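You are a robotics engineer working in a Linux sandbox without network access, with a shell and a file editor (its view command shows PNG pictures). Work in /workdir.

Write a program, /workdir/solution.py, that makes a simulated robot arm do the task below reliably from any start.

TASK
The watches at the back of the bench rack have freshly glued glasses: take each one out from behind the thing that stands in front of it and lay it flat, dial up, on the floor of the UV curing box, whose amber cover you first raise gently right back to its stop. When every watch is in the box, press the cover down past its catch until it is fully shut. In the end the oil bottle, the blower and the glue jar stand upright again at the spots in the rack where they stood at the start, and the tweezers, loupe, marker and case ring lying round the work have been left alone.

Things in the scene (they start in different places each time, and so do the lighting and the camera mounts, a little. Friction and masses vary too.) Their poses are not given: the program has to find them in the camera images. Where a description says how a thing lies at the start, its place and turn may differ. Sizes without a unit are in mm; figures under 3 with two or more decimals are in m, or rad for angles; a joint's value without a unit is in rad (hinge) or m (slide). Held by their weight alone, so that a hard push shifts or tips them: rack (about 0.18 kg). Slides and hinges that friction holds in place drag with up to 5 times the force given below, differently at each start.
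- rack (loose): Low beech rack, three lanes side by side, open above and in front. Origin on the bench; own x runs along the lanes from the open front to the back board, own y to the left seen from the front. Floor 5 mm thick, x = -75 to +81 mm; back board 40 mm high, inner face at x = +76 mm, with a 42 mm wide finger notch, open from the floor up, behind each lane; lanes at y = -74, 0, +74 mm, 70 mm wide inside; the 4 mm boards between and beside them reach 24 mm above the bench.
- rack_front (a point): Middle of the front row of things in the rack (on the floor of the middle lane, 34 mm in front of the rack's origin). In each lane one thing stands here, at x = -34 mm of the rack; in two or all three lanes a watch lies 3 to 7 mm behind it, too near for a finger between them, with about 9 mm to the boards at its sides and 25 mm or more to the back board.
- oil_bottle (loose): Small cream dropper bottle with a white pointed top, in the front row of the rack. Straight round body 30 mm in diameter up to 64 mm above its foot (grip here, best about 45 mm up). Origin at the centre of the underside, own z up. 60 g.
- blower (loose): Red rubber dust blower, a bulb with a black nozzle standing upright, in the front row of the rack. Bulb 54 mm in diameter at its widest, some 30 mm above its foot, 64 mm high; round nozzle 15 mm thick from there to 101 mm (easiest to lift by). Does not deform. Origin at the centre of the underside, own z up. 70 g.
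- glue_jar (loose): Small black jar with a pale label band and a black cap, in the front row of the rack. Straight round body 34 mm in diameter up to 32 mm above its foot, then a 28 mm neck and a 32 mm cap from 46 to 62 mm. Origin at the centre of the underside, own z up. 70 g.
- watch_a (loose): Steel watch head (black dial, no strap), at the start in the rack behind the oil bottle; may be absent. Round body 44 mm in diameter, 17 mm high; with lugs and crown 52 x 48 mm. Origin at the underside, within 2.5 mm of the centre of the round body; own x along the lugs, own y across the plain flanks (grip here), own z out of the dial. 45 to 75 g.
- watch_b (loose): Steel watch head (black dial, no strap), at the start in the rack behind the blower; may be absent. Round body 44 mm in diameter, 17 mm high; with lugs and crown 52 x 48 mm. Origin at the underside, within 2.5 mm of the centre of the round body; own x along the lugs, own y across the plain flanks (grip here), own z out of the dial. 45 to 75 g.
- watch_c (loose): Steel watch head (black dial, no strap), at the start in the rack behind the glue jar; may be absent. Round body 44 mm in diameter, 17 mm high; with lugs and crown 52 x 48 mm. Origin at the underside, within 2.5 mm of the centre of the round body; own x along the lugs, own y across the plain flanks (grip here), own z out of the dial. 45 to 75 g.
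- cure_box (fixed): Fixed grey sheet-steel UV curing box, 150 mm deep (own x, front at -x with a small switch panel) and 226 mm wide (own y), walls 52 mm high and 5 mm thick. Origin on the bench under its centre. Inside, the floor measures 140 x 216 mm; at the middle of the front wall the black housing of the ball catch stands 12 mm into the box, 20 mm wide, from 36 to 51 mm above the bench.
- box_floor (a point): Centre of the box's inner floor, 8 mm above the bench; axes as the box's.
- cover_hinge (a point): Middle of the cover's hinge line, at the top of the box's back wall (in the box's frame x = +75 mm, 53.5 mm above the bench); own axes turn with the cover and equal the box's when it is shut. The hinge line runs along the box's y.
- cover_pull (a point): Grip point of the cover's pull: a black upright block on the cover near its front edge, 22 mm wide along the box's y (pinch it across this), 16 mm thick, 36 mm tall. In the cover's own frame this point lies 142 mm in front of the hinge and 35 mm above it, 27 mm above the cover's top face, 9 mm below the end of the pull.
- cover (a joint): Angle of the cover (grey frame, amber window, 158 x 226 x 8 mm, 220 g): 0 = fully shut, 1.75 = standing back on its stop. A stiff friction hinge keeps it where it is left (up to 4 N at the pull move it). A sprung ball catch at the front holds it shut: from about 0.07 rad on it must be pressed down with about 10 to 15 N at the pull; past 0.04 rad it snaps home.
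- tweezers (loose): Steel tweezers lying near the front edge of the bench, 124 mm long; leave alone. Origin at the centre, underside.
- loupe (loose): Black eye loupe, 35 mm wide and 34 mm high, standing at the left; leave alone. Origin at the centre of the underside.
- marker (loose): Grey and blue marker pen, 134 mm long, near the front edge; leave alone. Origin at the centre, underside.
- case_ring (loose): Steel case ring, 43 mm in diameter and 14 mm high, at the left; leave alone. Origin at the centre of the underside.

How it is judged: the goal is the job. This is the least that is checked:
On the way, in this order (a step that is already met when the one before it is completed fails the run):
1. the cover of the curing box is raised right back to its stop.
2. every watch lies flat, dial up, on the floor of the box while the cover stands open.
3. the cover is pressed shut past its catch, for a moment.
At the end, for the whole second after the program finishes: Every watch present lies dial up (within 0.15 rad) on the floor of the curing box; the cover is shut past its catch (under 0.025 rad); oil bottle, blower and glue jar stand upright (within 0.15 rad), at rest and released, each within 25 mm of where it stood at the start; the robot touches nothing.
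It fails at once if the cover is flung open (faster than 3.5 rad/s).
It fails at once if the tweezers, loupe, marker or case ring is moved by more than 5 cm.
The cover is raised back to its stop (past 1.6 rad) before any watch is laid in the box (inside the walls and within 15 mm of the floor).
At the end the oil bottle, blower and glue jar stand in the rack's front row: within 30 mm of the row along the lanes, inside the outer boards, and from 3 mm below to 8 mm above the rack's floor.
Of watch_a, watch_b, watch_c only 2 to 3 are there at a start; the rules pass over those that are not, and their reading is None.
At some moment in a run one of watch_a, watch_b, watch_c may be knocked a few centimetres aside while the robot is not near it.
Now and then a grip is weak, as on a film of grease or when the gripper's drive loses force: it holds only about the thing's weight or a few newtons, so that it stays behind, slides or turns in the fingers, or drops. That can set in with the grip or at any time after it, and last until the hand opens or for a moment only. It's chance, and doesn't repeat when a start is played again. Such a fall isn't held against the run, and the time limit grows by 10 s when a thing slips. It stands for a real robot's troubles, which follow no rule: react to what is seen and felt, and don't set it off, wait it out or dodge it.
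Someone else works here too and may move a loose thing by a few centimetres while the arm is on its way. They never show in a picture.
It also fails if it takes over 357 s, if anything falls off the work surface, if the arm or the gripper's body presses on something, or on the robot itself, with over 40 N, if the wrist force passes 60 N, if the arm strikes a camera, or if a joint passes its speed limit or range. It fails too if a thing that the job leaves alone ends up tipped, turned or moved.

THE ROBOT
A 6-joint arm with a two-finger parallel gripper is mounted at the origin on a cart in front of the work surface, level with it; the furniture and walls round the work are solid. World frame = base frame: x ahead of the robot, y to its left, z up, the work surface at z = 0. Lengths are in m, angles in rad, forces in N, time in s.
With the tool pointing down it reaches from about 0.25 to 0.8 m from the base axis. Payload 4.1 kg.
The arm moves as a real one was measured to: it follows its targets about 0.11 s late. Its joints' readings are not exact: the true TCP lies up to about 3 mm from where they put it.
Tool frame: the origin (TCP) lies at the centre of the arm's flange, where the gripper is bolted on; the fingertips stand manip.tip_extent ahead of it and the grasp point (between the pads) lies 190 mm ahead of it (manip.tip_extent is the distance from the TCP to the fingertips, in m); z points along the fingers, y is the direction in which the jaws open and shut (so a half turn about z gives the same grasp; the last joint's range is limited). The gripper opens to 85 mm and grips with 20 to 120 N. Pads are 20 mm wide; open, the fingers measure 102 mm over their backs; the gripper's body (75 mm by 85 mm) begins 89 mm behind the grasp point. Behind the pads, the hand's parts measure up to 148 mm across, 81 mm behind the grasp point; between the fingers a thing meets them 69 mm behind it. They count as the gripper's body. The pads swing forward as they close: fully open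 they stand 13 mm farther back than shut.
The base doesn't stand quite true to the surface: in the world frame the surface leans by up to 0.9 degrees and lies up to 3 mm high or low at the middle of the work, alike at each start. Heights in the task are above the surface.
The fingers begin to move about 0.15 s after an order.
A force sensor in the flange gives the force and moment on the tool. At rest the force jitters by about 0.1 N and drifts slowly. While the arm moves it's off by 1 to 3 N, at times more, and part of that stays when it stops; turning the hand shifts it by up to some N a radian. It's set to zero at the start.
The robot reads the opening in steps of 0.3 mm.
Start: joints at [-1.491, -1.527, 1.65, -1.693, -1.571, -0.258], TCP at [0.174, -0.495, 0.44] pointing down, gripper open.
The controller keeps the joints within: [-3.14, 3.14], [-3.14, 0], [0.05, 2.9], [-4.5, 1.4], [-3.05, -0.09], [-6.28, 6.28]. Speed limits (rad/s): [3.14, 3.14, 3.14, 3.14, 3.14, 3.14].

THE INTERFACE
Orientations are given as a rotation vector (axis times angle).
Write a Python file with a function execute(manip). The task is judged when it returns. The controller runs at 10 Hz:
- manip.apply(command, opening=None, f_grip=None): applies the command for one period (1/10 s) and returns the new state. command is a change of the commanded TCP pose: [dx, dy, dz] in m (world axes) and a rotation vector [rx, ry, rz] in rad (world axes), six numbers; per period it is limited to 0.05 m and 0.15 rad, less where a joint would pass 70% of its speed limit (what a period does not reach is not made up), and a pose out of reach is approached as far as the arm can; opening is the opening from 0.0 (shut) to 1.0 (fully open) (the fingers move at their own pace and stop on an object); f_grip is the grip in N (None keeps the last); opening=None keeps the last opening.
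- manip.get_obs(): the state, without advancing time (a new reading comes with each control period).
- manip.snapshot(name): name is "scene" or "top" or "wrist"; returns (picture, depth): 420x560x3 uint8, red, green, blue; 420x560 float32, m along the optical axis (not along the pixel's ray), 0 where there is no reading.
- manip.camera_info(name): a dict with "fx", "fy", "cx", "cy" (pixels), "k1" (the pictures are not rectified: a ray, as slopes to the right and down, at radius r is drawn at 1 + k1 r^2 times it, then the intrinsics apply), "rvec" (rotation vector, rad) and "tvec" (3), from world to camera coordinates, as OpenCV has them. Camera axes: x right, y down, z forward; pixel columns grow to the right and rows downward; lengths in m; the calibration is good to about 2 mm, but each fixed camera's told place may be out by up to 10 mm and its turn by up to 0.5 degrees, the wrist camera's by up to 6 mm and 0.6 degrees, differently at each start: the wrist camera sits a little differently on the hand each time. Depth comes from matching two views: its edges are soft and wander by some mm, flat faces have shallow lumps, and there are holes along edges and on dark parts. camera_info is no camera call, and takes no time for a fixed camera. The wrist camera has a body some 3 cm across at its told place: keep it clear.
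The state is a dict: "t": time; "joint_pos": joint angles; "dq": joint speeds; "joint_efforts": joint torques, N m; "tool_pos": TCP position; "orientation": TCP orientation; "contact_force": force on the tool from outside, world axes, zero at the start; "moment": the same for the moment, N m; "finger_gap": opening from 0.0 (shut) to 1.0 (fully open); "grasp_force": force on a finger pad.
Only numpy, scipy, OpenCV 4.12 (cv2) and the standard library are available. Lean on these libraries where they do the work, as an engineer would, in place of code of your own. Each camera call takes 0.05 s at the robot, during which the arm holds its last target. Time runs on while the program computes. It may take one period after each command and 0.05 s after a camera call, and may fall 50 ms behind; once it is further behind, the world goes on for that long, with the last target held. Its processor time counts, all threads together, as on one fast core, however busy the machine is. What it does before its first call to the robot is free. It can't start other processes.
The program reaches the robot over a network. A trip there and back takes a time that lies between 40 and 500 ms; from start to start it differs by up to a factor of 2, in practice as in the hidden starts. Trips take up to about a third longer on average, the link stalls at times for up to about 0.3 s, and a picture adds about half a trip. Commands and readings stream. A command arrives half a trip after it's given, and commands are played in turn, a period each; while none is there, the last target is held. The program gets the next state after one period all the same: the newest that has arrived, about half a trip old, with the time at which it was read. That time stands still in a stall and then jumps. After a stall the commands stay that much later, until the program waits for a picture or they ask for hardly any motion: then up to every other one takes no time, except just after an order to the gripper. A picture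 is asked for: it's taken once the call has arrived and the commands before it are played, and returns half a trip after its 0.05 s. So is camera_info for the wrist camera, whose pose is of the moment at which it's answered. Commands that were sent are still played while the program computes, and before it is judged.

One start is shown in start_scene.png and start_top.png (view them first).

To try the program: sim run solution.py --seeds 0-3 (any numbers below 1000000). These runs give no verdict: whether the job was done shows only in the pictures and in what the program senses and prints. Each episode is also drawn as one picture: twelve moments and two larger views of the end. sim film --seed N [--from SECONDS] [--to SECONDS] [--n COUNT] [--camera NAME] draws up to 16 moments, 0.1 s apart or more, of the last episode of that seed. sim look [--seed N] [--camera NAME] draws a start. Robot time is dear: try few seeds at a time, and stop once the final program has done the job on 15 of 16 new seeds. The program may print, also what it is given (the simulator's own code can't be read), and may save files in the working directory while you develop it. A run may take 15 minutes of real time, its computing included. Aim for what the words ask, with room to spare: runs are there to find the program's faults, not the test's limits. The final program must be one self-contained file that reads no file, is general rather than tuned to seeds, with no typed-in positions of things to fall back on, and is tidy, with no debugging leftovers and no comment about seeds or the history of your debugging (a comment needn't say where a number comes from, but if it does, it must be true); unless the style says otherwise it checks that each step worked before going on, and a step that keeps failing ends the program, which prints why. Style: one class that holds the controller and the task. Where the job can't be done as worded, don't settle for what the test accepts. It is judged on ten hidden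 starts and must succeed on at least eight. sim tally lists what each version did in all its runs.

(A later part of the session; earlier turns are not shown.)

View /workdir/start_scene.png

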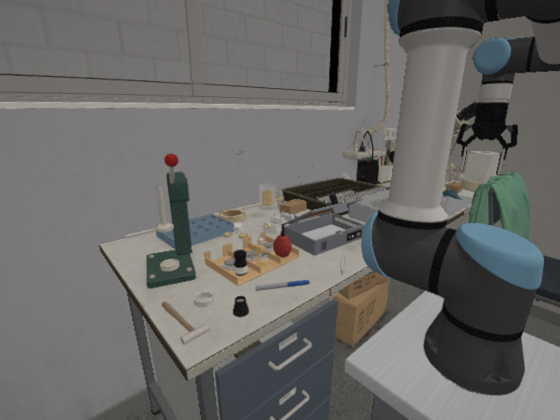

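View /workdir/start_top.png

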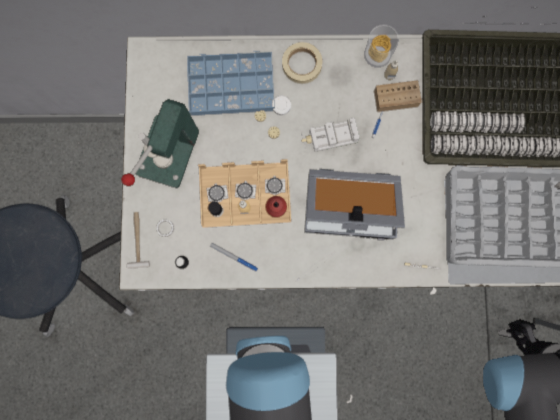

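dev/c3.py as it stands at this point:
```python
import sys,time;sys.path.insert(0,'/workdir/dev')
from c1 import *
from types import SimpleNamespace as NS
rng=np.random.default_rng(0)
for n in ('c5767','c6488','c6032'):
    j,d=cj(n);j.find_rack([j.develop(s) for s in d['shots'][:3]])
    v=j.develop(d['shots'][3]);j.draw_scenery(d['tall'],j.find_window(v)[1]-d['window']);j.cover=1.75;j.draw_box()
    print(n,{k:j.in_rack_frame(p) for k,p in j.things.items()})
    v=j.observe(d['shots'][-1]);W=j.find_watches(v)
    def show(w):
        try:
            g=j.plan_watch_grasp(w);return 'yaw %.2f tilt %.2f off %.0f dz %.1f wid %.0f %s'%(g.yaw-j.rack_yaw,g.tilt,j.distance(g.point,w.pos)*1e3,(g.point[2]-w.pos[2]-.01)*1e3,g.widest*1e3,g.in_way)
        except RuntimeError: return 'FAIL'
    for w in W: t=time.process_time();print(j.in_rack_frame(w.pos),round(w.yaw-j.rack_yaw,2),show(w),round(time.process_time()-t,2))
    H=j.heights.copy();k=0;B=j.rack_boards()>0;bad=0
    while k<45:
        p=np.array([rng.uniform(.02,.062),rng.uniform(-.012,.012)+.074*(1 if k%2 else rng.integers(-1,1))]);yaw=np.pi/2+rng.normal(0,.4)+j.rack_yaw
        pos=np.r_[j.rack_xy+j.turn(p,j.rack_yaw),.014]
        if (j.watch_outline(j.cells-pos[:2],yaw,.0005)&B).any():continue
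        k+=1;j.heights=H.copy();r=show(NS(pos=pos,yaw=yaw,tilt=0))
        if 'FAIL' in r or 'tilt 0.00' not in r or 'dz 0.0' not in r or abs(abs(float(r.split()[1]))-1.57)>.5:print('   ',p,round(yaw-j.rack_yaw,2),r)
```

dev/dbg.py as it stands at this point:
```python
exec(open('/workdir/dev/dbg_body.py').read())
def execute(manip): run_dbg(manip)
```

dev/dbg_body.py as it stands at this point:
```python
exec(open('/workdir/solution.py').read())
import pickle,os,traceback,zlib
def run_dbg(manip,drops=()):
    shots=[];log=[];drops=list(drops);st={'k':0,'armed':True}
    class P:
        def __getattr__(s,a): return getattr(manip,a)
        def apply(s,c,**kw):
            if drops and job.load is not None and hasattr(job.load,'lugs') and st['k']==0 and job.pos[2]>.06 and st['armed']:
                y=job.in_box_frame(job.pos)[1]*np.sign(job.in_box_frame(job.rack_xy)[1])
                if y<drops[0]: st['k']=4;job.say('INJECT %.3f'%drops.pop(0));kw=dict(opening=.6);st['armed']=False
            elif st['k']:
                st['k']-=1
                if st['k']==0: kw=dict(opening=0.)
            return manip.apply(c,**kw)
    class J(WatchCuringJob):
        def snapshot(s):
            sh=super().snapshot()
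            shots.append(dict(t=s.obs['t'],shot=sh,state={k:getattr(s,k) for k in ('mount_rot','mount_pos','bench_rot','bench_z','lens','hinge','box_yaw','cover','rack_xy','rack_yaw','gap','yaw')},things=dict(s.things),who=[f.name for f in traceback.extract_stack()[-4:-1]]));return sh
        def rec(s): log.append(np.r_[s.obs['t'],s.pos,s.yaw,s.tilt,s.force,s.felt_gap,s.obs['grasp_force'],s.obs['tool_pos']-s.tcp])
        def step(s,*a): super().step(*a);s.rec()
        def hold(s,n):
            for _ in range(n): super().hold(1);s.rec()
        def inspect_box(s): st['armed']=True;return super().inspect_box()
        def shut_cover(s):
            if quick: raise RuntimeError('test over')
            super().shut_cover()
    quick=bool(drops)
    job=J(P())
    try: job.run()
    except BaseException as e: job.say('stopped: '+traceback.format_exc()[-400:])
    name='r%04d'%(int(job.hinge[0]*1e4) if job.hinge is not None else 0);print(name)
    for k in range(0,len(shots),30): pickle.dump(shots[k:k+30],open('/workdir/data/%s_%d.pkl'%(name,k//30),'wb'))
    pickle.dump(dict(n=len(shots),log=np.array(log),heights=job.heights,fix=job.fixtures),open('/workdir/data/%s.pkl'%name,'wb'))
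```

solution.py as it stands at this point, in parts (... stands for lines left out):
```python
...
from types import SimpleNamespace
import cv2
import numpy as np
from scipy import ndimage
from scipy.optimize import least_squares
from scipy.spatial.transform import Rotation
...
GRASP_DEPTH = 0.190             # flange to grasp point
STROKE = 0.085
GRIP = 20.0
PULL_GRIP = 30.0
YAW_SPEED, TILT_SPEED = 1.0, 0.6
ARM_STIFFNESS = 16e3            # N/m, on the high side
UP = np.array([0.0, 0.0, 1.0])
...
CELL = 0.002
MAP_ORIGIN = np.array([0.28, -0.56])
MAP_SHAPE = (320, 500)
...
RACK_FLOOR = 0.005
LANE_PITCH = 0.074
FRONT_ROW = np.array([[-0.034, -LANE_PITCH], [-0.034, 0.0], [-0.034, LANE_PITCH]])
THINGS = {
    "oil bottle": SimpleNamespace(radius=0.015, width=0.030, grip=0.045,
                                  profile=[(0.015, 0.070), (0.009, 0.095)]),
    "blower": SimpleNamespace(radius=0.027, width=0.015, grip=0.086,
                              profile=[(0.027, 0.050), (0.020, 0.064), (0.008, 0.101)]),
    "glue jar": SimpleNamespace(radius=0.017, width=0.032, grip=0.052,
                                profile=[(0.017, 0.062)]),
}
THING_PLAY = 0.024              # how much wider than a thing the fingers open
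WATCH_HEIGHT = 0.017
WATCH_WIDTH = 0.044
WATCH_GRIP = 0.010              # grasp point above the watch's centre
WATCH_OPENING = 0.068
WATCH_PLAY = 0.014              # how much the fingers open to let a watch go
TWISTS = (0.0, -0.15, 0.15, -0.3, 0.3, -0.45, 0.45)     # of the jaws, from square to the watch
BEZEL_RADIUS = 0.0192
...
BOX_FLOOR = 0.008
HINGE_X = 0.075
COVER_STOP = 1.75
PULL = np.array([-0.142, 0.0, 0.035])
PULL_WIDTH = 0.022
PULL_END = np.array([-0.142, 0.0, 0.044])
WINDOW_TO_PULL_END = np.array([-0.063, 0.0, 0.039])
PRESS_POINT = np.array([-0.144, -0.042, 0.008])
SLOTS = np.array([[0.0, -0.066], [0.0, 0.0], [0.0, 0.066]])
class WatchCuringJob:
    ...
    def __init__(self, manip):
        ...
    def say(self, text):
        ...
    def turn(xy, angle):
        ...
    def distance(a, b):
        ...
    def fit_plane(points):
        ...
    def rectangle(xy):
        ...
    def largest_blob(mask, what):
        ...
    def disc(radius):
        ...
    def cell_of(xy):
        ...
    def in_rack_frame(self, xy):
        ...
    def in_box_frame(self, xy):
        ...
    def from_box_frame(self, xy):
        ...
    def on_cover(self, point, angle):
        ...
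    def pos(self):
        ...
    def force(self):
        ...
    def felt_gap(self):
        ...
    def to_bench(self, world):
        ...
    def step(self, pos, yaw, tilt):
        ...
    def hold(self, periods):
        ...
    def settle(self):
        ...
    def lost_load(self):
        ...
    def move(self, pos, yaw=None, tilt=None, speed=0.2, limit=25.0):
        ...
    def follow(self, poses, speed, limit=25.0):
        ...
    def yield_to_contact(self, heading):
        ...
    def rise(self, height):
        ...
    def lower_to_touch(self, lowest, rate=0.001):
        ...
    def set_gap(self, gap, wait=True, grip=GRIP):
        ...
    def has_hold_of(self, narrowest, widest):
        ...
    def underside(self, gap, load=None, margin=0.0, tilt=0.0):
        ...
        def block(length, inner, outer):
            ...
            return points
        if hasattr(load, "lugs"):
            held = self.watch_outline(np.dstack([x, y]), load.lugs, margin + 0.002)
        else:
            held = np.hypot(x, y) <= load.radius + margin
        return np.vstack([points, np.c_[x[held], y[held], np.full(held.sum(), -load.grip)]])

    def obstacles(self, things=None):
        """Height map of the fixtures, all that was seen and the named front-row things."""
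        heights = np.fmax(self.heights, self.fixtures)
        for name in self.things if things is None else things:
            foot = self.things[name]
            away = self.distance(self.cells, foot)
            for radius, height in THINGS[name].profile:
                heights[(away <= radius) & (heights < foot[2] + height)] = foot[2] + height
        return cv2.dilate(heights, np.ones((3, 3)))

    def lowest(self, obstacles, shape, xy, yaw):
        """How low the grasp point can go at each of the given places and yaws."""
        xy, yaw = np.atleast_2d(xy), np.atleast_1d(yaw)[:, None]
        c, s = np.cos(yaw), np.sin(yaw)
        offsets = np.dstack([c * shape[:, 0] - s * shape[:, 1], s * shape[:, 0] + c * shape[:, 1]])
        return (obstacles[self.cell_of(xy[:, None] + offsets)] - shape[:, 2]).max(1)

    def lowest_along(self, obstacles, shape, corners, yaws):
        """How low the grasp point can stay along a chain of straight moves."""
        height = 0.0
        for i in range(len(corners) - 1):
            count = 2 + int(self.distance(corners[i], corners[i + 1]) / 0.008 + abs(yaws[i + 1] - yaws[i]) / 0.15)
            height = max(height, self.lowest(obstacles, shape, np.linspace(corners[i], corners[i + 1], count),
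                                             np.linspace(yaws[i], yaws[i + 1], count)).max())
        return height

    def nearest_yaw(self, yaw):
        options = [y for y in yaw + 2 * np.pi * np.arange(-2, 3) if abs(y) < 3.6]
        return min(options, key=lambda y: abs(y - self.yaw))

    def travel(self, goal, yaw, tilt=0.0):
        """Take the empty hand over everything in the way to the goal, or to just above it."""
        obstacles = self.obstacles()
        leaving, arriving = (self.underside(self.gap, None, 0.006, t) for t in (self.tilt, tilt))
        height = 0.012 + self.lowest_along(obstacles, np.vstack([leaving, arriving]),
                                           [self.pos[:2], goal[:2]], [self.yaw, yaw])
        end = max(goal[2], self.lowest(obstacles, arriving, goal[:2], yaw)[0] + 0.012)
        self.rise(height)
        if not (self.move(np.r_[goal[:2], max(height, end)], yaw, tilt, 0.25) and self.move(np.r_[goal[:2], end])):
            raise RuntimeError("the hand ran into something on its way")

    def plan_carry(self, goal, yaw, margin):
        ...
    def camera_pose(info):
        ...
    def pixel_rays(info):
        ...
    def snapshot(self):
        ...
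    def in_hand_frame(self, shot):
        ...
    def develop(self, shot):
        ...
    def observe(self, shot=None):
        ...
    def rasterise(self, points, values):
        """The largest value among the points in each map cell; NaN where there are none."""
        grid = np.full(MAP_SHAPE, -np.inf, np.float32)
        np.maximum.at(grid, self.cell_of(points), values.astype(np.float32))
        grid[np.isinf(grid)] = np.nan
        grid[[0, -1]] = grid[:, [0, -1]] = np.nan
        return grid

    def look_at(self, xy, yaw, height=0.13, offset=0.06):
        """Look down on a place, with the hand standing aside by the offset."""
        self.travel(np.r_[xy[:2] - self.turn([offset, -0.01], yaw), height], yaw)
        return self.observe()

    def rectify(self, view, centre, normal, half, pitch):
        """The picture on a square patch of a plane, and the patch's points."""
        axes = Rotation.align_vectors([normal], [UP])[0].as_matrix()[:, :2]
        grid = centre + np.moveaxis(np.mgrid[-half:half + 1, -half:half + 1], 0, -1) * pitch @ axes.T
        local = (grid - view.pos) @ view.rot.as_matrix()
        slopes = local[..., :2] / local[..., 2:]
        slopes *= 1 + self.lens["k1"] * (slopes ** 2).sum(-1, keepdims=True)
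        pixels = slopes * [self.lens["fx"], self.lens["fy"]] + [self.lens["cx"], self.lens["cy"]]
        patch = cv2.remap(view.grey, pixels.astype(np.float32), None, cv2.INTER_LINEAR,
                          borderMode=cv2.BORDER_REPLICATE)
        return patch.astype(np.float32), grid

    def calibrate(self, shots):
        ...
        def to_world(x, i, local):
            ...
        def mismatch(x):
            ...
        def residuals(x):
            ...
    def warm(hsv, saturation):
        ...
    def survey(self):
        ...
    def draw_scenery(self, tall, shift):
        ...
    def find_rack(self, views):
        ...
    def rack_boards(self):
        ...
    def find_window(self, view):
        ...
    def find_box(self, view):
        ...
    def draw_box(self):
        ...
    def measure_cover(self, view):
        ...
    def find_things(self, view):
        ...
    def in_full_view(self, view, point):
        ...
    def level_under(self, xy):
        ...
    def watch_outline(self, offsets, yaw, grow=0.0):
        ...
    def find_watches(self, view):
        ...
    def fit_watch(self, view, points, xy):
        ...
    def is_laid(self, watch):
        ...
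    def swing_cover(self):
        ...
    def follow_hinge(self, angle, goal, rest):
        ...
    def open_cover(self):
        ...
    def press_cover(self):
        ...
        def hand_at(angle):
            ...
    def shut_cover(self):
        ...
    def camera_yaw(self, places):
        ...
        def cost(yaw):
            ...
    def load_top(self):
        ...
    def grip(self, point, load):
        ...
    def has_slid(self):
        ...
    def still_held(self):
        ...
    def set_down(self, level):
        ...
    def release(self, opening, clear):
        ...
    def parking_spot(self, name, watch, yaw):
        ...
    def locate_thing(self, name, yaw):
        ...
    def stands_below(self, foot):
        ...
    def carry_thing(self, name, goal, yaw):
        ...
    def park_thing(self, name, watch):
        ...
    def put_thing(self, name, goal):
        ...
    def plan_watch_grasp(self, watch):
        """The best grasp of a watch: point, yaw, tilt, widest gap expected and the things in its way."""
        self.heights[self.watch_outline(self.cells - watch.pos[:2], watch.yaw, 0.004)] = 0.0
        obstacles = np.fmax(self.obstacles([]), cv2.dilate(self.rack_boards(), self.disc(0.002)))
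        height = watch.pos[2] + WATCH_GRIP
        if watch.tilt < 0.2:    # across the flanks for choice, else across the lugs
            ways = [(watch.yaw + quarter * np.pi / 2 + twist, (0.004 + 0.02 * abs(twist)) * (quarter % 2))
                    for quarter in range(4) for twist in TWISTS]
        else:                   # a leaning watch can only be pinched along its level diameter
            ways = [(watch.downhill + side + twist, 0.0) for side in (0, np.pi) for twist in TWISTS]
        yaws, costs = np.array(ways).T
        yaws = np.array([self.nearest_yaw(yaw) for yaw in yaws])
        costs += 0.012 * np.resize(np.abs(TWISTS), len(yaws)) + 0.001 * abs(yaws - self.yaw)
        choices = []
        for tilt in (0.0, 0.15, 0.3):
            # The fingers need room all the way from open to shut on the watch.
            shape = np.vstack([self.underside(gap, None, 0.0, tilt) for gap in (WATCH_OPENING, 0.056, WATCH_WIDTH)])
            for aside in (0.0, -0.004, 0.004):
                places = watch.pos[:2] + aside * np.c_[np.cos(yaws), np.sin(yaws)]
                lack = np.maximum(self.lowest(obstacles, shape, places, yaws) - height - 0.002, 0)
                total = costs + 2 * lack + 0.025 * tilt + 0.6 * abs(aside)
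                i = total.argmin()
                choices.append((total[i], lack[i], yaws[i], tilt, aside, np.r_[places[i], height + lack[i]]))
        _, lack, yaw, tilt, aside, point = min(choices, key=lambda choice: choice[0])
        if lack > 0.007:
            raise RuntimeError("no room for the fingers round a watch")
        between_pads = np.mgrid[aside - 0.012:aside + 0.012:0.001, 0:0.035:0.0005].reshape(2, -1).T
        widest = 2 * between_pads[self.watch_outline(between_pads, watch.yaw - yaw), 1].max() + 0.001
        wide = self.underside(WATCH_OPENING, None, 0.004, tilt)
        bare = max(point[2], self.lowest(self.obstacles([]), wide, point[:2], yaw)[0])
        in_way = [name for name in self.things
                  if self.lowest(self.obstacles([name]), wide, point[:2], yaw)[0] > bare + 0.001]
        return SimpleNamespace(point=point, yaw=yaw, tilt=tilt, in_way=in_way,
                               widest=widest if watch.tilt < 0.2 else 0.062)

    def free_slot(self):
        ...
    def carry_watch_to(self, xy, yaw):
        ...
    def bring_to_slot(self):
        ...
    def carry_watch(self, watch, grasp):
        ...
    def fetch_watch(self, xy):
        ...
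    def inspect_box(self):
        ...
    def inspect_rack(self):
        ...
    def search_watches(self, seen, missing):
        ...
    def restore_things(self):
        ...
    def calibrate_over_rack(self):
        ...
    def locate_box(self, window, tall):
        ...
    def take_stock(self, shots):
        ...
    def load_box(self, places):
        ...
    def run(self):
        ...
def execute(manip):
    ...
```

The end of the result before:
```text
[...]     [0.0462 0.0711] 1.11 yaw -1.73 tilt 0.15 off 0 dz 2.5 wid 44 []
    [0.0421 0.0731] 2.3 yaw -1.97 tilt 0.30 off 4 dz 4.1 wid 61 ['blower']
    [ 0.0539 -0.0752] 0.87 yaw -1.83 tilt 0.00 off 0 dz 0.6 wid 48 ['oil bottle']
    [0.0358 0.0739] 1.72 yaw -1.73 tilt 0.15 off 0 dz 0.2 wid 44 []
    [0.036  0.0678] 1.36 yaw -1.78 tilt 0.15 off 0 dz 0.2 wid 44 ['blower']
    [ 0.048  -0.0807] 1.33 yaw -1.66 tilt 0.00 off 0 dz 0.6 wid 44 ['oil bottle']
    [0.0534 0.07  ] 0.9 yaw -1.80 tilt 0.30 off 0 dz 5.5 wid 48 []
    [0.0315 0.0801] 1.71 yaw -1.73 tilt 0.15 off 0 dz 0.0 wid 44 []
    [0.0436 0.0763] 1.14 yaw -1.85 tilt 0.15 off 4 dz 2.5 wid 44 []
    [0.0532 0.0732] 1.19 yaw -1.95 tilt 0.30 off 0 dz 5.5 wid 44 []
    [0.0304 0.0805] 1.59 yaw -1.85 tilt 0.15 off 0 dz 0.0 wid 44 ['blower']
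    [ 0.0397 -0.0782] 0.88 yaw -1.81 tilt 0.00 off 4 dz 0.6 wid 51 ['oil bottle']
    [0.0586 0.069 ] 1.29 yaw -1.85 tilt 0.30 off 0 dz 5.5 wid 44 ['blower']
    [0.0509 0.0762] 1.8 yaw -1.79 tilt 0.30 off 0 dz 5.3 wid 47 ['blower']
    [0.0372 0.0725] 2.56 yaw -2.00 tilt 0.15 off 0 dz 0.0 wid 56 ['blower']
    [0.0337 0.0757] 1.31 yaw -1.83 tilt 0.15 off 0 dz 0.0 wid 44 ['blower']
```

```bash
cd /workdir; python3 - <<'E'
s=open('solution.py').read()
def rep(a,b):
    global s
    assert s.count(a)==1,a
    s=s.replace(a,b)
def between(a,b,new):
    global s
    i=s.index(a);j=s.index(b,i);s=s[:i]+new+s[j:]
between("    def obstacles","    def lowest(",'''    def thing_heights(self, name):
        """Height map of one front-row thing alone."""
        foot = self.things[name]
        away = self.distance(self.cells, foot)
        return np.max([(away <= radius) * (foot[2] + height) for radius, height in THINGS[name].profile], axis=0)

    def obstacles(self, things=None):
        """Height map of the fixtures, all that was seen and the named front-row things."""
        heights = np.fmax(self.heights, self.fixtures)
        for name in self.things if things is None else things:
            heights = np.fmax(heights, self.thing_heights(name))
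        return cv2.dilate(heights, np.ones((3, 3)))

''')
between("        if lack > 0.007:","        return SimpleNamespace(point=point",'''        wide = self.underside(WATCH_OPENING, None, 0.006 if lack < 0.007 else 0.03, tilt)
        in_way = [name for name in self.things
                  if self.lowest(self.thing_heights(name), wide, point[:2], yaw)[0] > point[2]]
        in_way.sort(key=lambda name: self.distance(self.things[name], point))
        if lack >= 0.007 and not in_way:
            raise RuntimeError("no room for the fingers round a watch")
        between_pads = np.mgrid[aside - 0.012:aside + 0.012:0.001, 0:0.035:0.0005].reshape(2, -1).T
        widest = 2 * between_pads[self.watch_outline(between_pads, watch.yaw - yaw), 1].max() + 0.001
''')
between("        height = 0.0\n        for i in range(len(corners)","    def nearest_yaw",'''        poses = np.c_[corners, yaws]
        legs = [np.linspace(a, b, 2 + int(self.distance(a, b) / 0.008 + abs(b[2] - a[2]) / 0.15))[1:]
                for a, b in zip(poses, poses[1:])]
        poses = np.vstack(legs)
        return self.lowest(obstacles, shape, poses[:, :2], poses[:, 2]).max()

''')
between("    def look_at","    def rectify",'''    def look_at(self, xy, yaw, height=0.13, offset=0.06):
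        """Look down on a place, with the hand standing aside by as much of the offset as there is room for."""
        stands = xy[:2] - self.turn([[offset, -0.01], [offset / 2, -0.01], [0.0, 0.0]], yaw)
        needed = self.lowest(self.obstacles(), self.underside(self.gap, None, 0.006), stands, yaw)
        self.travel(np.r_[stands[np.maximum(needed, height + 0.03).argmin()], height], yaw)
        return self.observe()

''')
open('solution.py','w').write(s)
s=open('dev/dbg_body.py').read()
s=s.replace("        def inspect_box(s)","""        def plan_watch_grasp(s,w):
            g=super().plan_watch_grasp(w);s.say('watch %s yaw %.2f tilt %.2f -> yaw %.2f tilt %.2f z %.4f wid %.3f %s'%(s.in_rack_frame(w.pos).round(3),w.yaw-s.rack_yaw,w.tilt,g.yaw-s.rack_yaw,g.tilt,g.point[2],g.widest,g.in_way));return g
        def plan_carry(s,*a):
            h,r=super().plan_carry(*a);s.say('carry %.0f mm, %d legs, gap %.1f'%((h-s.load.grip)*1e3,len(r),s.felt_gap*1e3));return h,r
        def inspect_box(s)""")
open('dev/dbg_body.py','w').write(s)
E
python3 dev/c3.py | grep -v '^    ' ; python3 dev/c3.py | grep -c FAIL; rm data/r5568* data/r5726* data/r6545* data/r6321*; time sim run dev/dbg.py --seeds 102,103,105,107
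```

```text
c5767 {'blower': array([-0.0343, -0.0018]), 'glue jar': array([-0.0348, -0.0725]), 'oil bottle': array([-0.0323,  0.0715])}
[0.0079 0.0761] 1.58 yaw -1.56 tilt 0.00 off 0 dz 1.0 wid 44 ['oil bottle'] 0.08
[0.0411 0.0124] 1.88 yaw -1.71 tilt 0.00 off 4 dz 1.4 wid 51 ['blower'] 0.08
c6488 {'oil bottle': array([-0.032 ,  0.0003]), 'glue jar': array([-0.0321, -0.0723]), 'blower': array([-0.0344,  0.0698])}
[0.0098 0.0012] 1.64 yaw -1.50 tilt 0.00 off 0 dz 0.0 wid 44 ['oil bottle'] 0.09
[0.0189 0.0759] 1.59 yaw -1.70 tilt 0.00 off 0 dz 0.0 wid 44 ['blower'] 0.09
c6032 {'glue jar': array([-0.0336, -0.0025]), 'oil bottle': array([-0.0306, -0.0741]), 'blower': array([-0.0368,  0.0719])}
[0.0168 0.0756] 1.38 yaw -1.76 tilt 0.00 off 0 dz 4.6 wid 44 ['blower'] 0.09
[0.0091 0.0005] 1.58 yaw -1.56 tilt 0.00 off 0 dz -0.0 wid 44 ['glue jar'] 0.08
1
seed 102: ran (136.23 s, 3.32 s of it while the program computed)
  peaks (forces smoothed over 0.04 s; joint_speed as a share of its limit): {'wrist_N': 30.65, 'joint_speed': 0.56}; upsets: ['watch_b knocked at 10.8 s']
  printed:
    [  9.5 s] wrist camera corrected by [-2.6  0.6 -3.8] mm on 90 features
    [ 12.4 s] 2 watches in the rack, cover at 0.57 rad
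    [ 30.4 s] cover stands open at 1.76 rad
    [ 33.8 s] watch [0.041 0.013] yaw 1.89 tilt 0.01 -> yaw -1.71 tilt 0.00 z 0.0251 wid 0.051 ['blower']
    [ 39.1 s] carry 7 mm, 1 legs, gap 13.4
    [ 46.5 s] watch [0.041 0.013] yaw 1.89 tilt 0.00 -> yaw -1.71 tilt 0.00 z 0.0239 wid 0.051 []
    [ 51.7 s] carry 53 mm, 1 legs, gap 41.6
    [ 60.2 s] 1 of 2 watches lie in the box
    [ 63.4 s] watch [0.007 0.077] yaw 1.59 tilt 0.01 -> yaw -1.56 tilt 0.00 z 0.0238 wid 0.044 ['oil bottle']
    [ 69.1 s] carry 6 mm, 2 legs, gap 28.9
    [ 76.8 s] watch [0.007 0.077] yaw 1.59 tilt 0.01 -> yaw -1.56 tilt 0.00 z 0.0239 wid 0.044 []
    [ 81.9 s] carry 53 mm, 2 legs, gap 42.5
    [ 86.1 s] carry 10 mm, 1 legs, gap 42.5
    [ 92.5 s] 2 of 2 watches lie in the box
    [108.4 s] cover is shut (0.002 rad)
    [115.5 s] carry 7 mm, 2 legs, gap 28.6
    [121.9 s] oil bottle stands 1 mm from its goal
    [127.1 s] carry 7 mm, 1 legs, gap 13.4
    [133.2 s] blower stands 0 mm from its goal
    [134.8 s] job done
    r5765
seed 103: ran (136.69 s, 5.0 s of it while the program computed)
  peaks (forces smoothed over 0.04 s; joint_speed as a share of its limit): {'wrist_N': 34.3, 'joint_speed': 0.61}; upsets: ['watch_c knocked at 23.4 s']
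  printed:
    [  9.0 s] wrist camera corrected by [ 2.8 -2.7 -0.7] mm on 54 features
    [ 12.1 s] 2 watches in the rack, cover at 0.68 rad
    [ 30.4 s] cover stands open at 1.77 rad
    [ 33.8 s] watch [0.018 0.065] yaw 1.55 tilt 0.01 -> yaw 1.55 tilt 0.00 z 0.0278 wid 0.044 ['glue jar']
    [ 39.4 s] carry 8 mm, 1 legs, gap 30.4
    [ 47.3 s] watch [0.017 0.066] yaw 1.55 tilt 0.01 -> yaw 1.55 tilt 0.00 z 0.0282 wid 0.044 []
    [ 52.8 s] carry 53 mm, 1 legs, gap 42.2
    [ 60.6 s] 1 of 2 watches lie in the box
    [ 63.2 s] watch [ 0.005 -0.075] yaw 1.40 tilt 0.01 -> yaw 1.40 tilt 0.00 z 0.0241 wid 0.044 ['oil bottle']
    [ 69.5 s] carry 6 mm, 1 legs, gap 28.6
    [ 77.0 s] watch [ 0.005 -0.074] yaw 1.40 tilt 0.00 -> yaw 1.40 tilt 0.00 z 0.0248 wid 0.044 []
    [ 82.3 s] carry 53 mm, 2 legs, gap 42.5
    [ 85.8 s] carry 27 mm, 1 legs, gap 42.5
    [ 92.7 s] 2 of 2 watches lie in the box
    [108.9 s] cover is shut (0.002 rad)
    [115.7 s] carry 7 mm, 1 legs, gap 28.6
    [122.0 s] oil bottle stands 1 mm from its goal
    [127.5 s] carry 7 mm, 1 legs, gap 30.4
    [133.6 s] glue jar stands 0 mm from its goal
    [135.2 s] job done
    r6404
seed 105: ran (147.98 s, 3.67 s of it while the program computed)
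  peaks (forces smoothed over 0.04 s; joint_speed as a share of its limit): {'wrist_N': 31.51, 'joint_speed': 0.58}; upsets: ['watch_a knocked at 29.2 s']
  printed:
    [  9.6 s] wrist camera corrected by [-1.  -5.4  1.1] mm on 78 features
    [ 12.8 s] 2 watches in the rack, cover at 0.42 rad
    [ 31.7 s] cover stands open at 1.76 rad
    [ 35.0 s] watch [-0.006  0.012] yaw 1.74 tilt 0.01 -> yaw -1.40 tilt 0.00 z 0.0278 wid 0.044 ['oil bottle']
    [ 41.1 s] carry 8 mm, 1 legs, gap 28.6
    [ 48.2 s] watch [-0.006  0.012] yaw 1.74 tilt 0.02 -> yaw -1.40 tilt 0.00 z 0.0252 wid 0.044 []
    [ 53.1 s] carry 53 mm, 2 legs, gap 42.5
    [ 61.8 s] 1 of 2 watches lie in the box
    [ 64.7 s] watch [0.019 0.076] yaw 1.64 tilt 0.02 -> yaw -1.80 tilt 0.00 z 0.0242 wid 0.044 ['blower']
    [ 71.1 s] carry 8 mm, 2 legs, gap 13.4
    [ 78.8 s] watch [0.019 0.076] yaw 1.59 tilt 0.01 -> yaw -1.70 tilt 0.00 z 0.0243 wid 0.044 []
    [ 85.7 s] carry 53 mm, 2 legs, gap 42.5
    [ 89.8 s] carry 10 mm, 1 legs, gap 42.5
    [ 96.1 s] 2 of 2 watches lie in the box
    [111.9 s] cover is shut (0.003 rad)
    [118.0 s] carry 6 mm, 2 legs, gap 13.4
    [123.8 s] blower stands 0 mm from its goal
    [129.8 s] carry 7 mm, 1 legs, gap 28.6
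    [135.9 s] oil bottle stands 1 mm from its goal
    [138.8 s] blower stands 1 mm from its goal
    [141.9 s] blower stands 0 mm from its goal
    [144.9 s] blower stands 0 mm from its goal
    [146.6 s] stopped: Traceback (most recent call last):
      File "<string>", line 33, in run_dbg
      File "<string>", line 1132, in run
      File "<string>", line 1065, in restore_things
    RuntimeError: cannot get the front row back in order
    
    r6489
seed 107: ran (138.75 s, 3.59 s of it while the program computed)
  peaks (forces smoothed over 0.04 s; joint_speed as a share of its limit): {'wrist_N': 33.94, 'joint_speed': 0.57}; upsets: ['watch_b knocked at 53.9 s']
  printed:
    [  9.4 s] wrist camera corrected by [ 0.4 -1.3 -3.1] mm on 84 features
    [ 12.5 s] 2 watches in the rack, cover at 0.36 rad
    [ 31.7 s] cover stands open at 1.76 rad
    [ 35.0 s] watch [ 0.009 -0.   ] yaw 1.58 tilt 0.02 -> yaw -1.56 tilt 0.00 z 0.0274 wid 0.044 ['glue jar']
    [ 40.2 s] carry 7 mm, 1 legs, gap 30.4
    [ 47.0 s] watch [ 0.008 -0.   ] yaw 1.58 tilt 0.01 -> yaw -1.56 tilt 0.00 z 0.0263 wid 0.044 []
    [ 51.6 s] carry 70 mm, 2 legs, gap 42.5
    [ 60.8 s] 1 of 2 watches lie in the box
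    [ 63.7 s] watch [0.035 0.086] yaw 1.68 tilt 0.02 -> yaw -1.76 tilt 0.30 z 0.0242 wid 0.044 ['blower']
    [ 69.7 s] carry 8 mm, 1 legs, gap 13.4
    [ 77.7 s] watch [0.035 0.087] yaw 1.68 tilt 0.02 -> yaw -1.76 tilt 0.30 z 0.0242 wid 0.044 []
    [ 85.6 s] carry 89 mm, 2 legs, gap 42.5
    [ 89.4 s] carry 27 mm, 1 legs, gap 42.5
    [ 97.1 s] 2 of 2 watches lie in the box
    [112.6 s] cover is shut (0.002 rad)
    [118.7 s] carry 7 mm, 1 legs, gap 13.4
    [124.8 s] blower stands 0 mm from its goal
    [130.1 s] carry 7 mm, 1 legs, gap 30.4
    [135.9 s] glue jar stands 0 mm from its goal
    [137.3 s] job done
    r6042
seed 102 drawn, picture: /workdir/pics/film_35_102.png
seed 103 drawn, picture: /workdir/pics/film_35_103.png
seed 105 drawn, picture: /workdir/pics/film_35_105.png
seed 107 drawn, picture: /workdir/pics/film_35_107.png
4 run

real	5m9.917s
user	0m0.059s
sys	0m0.013s
```

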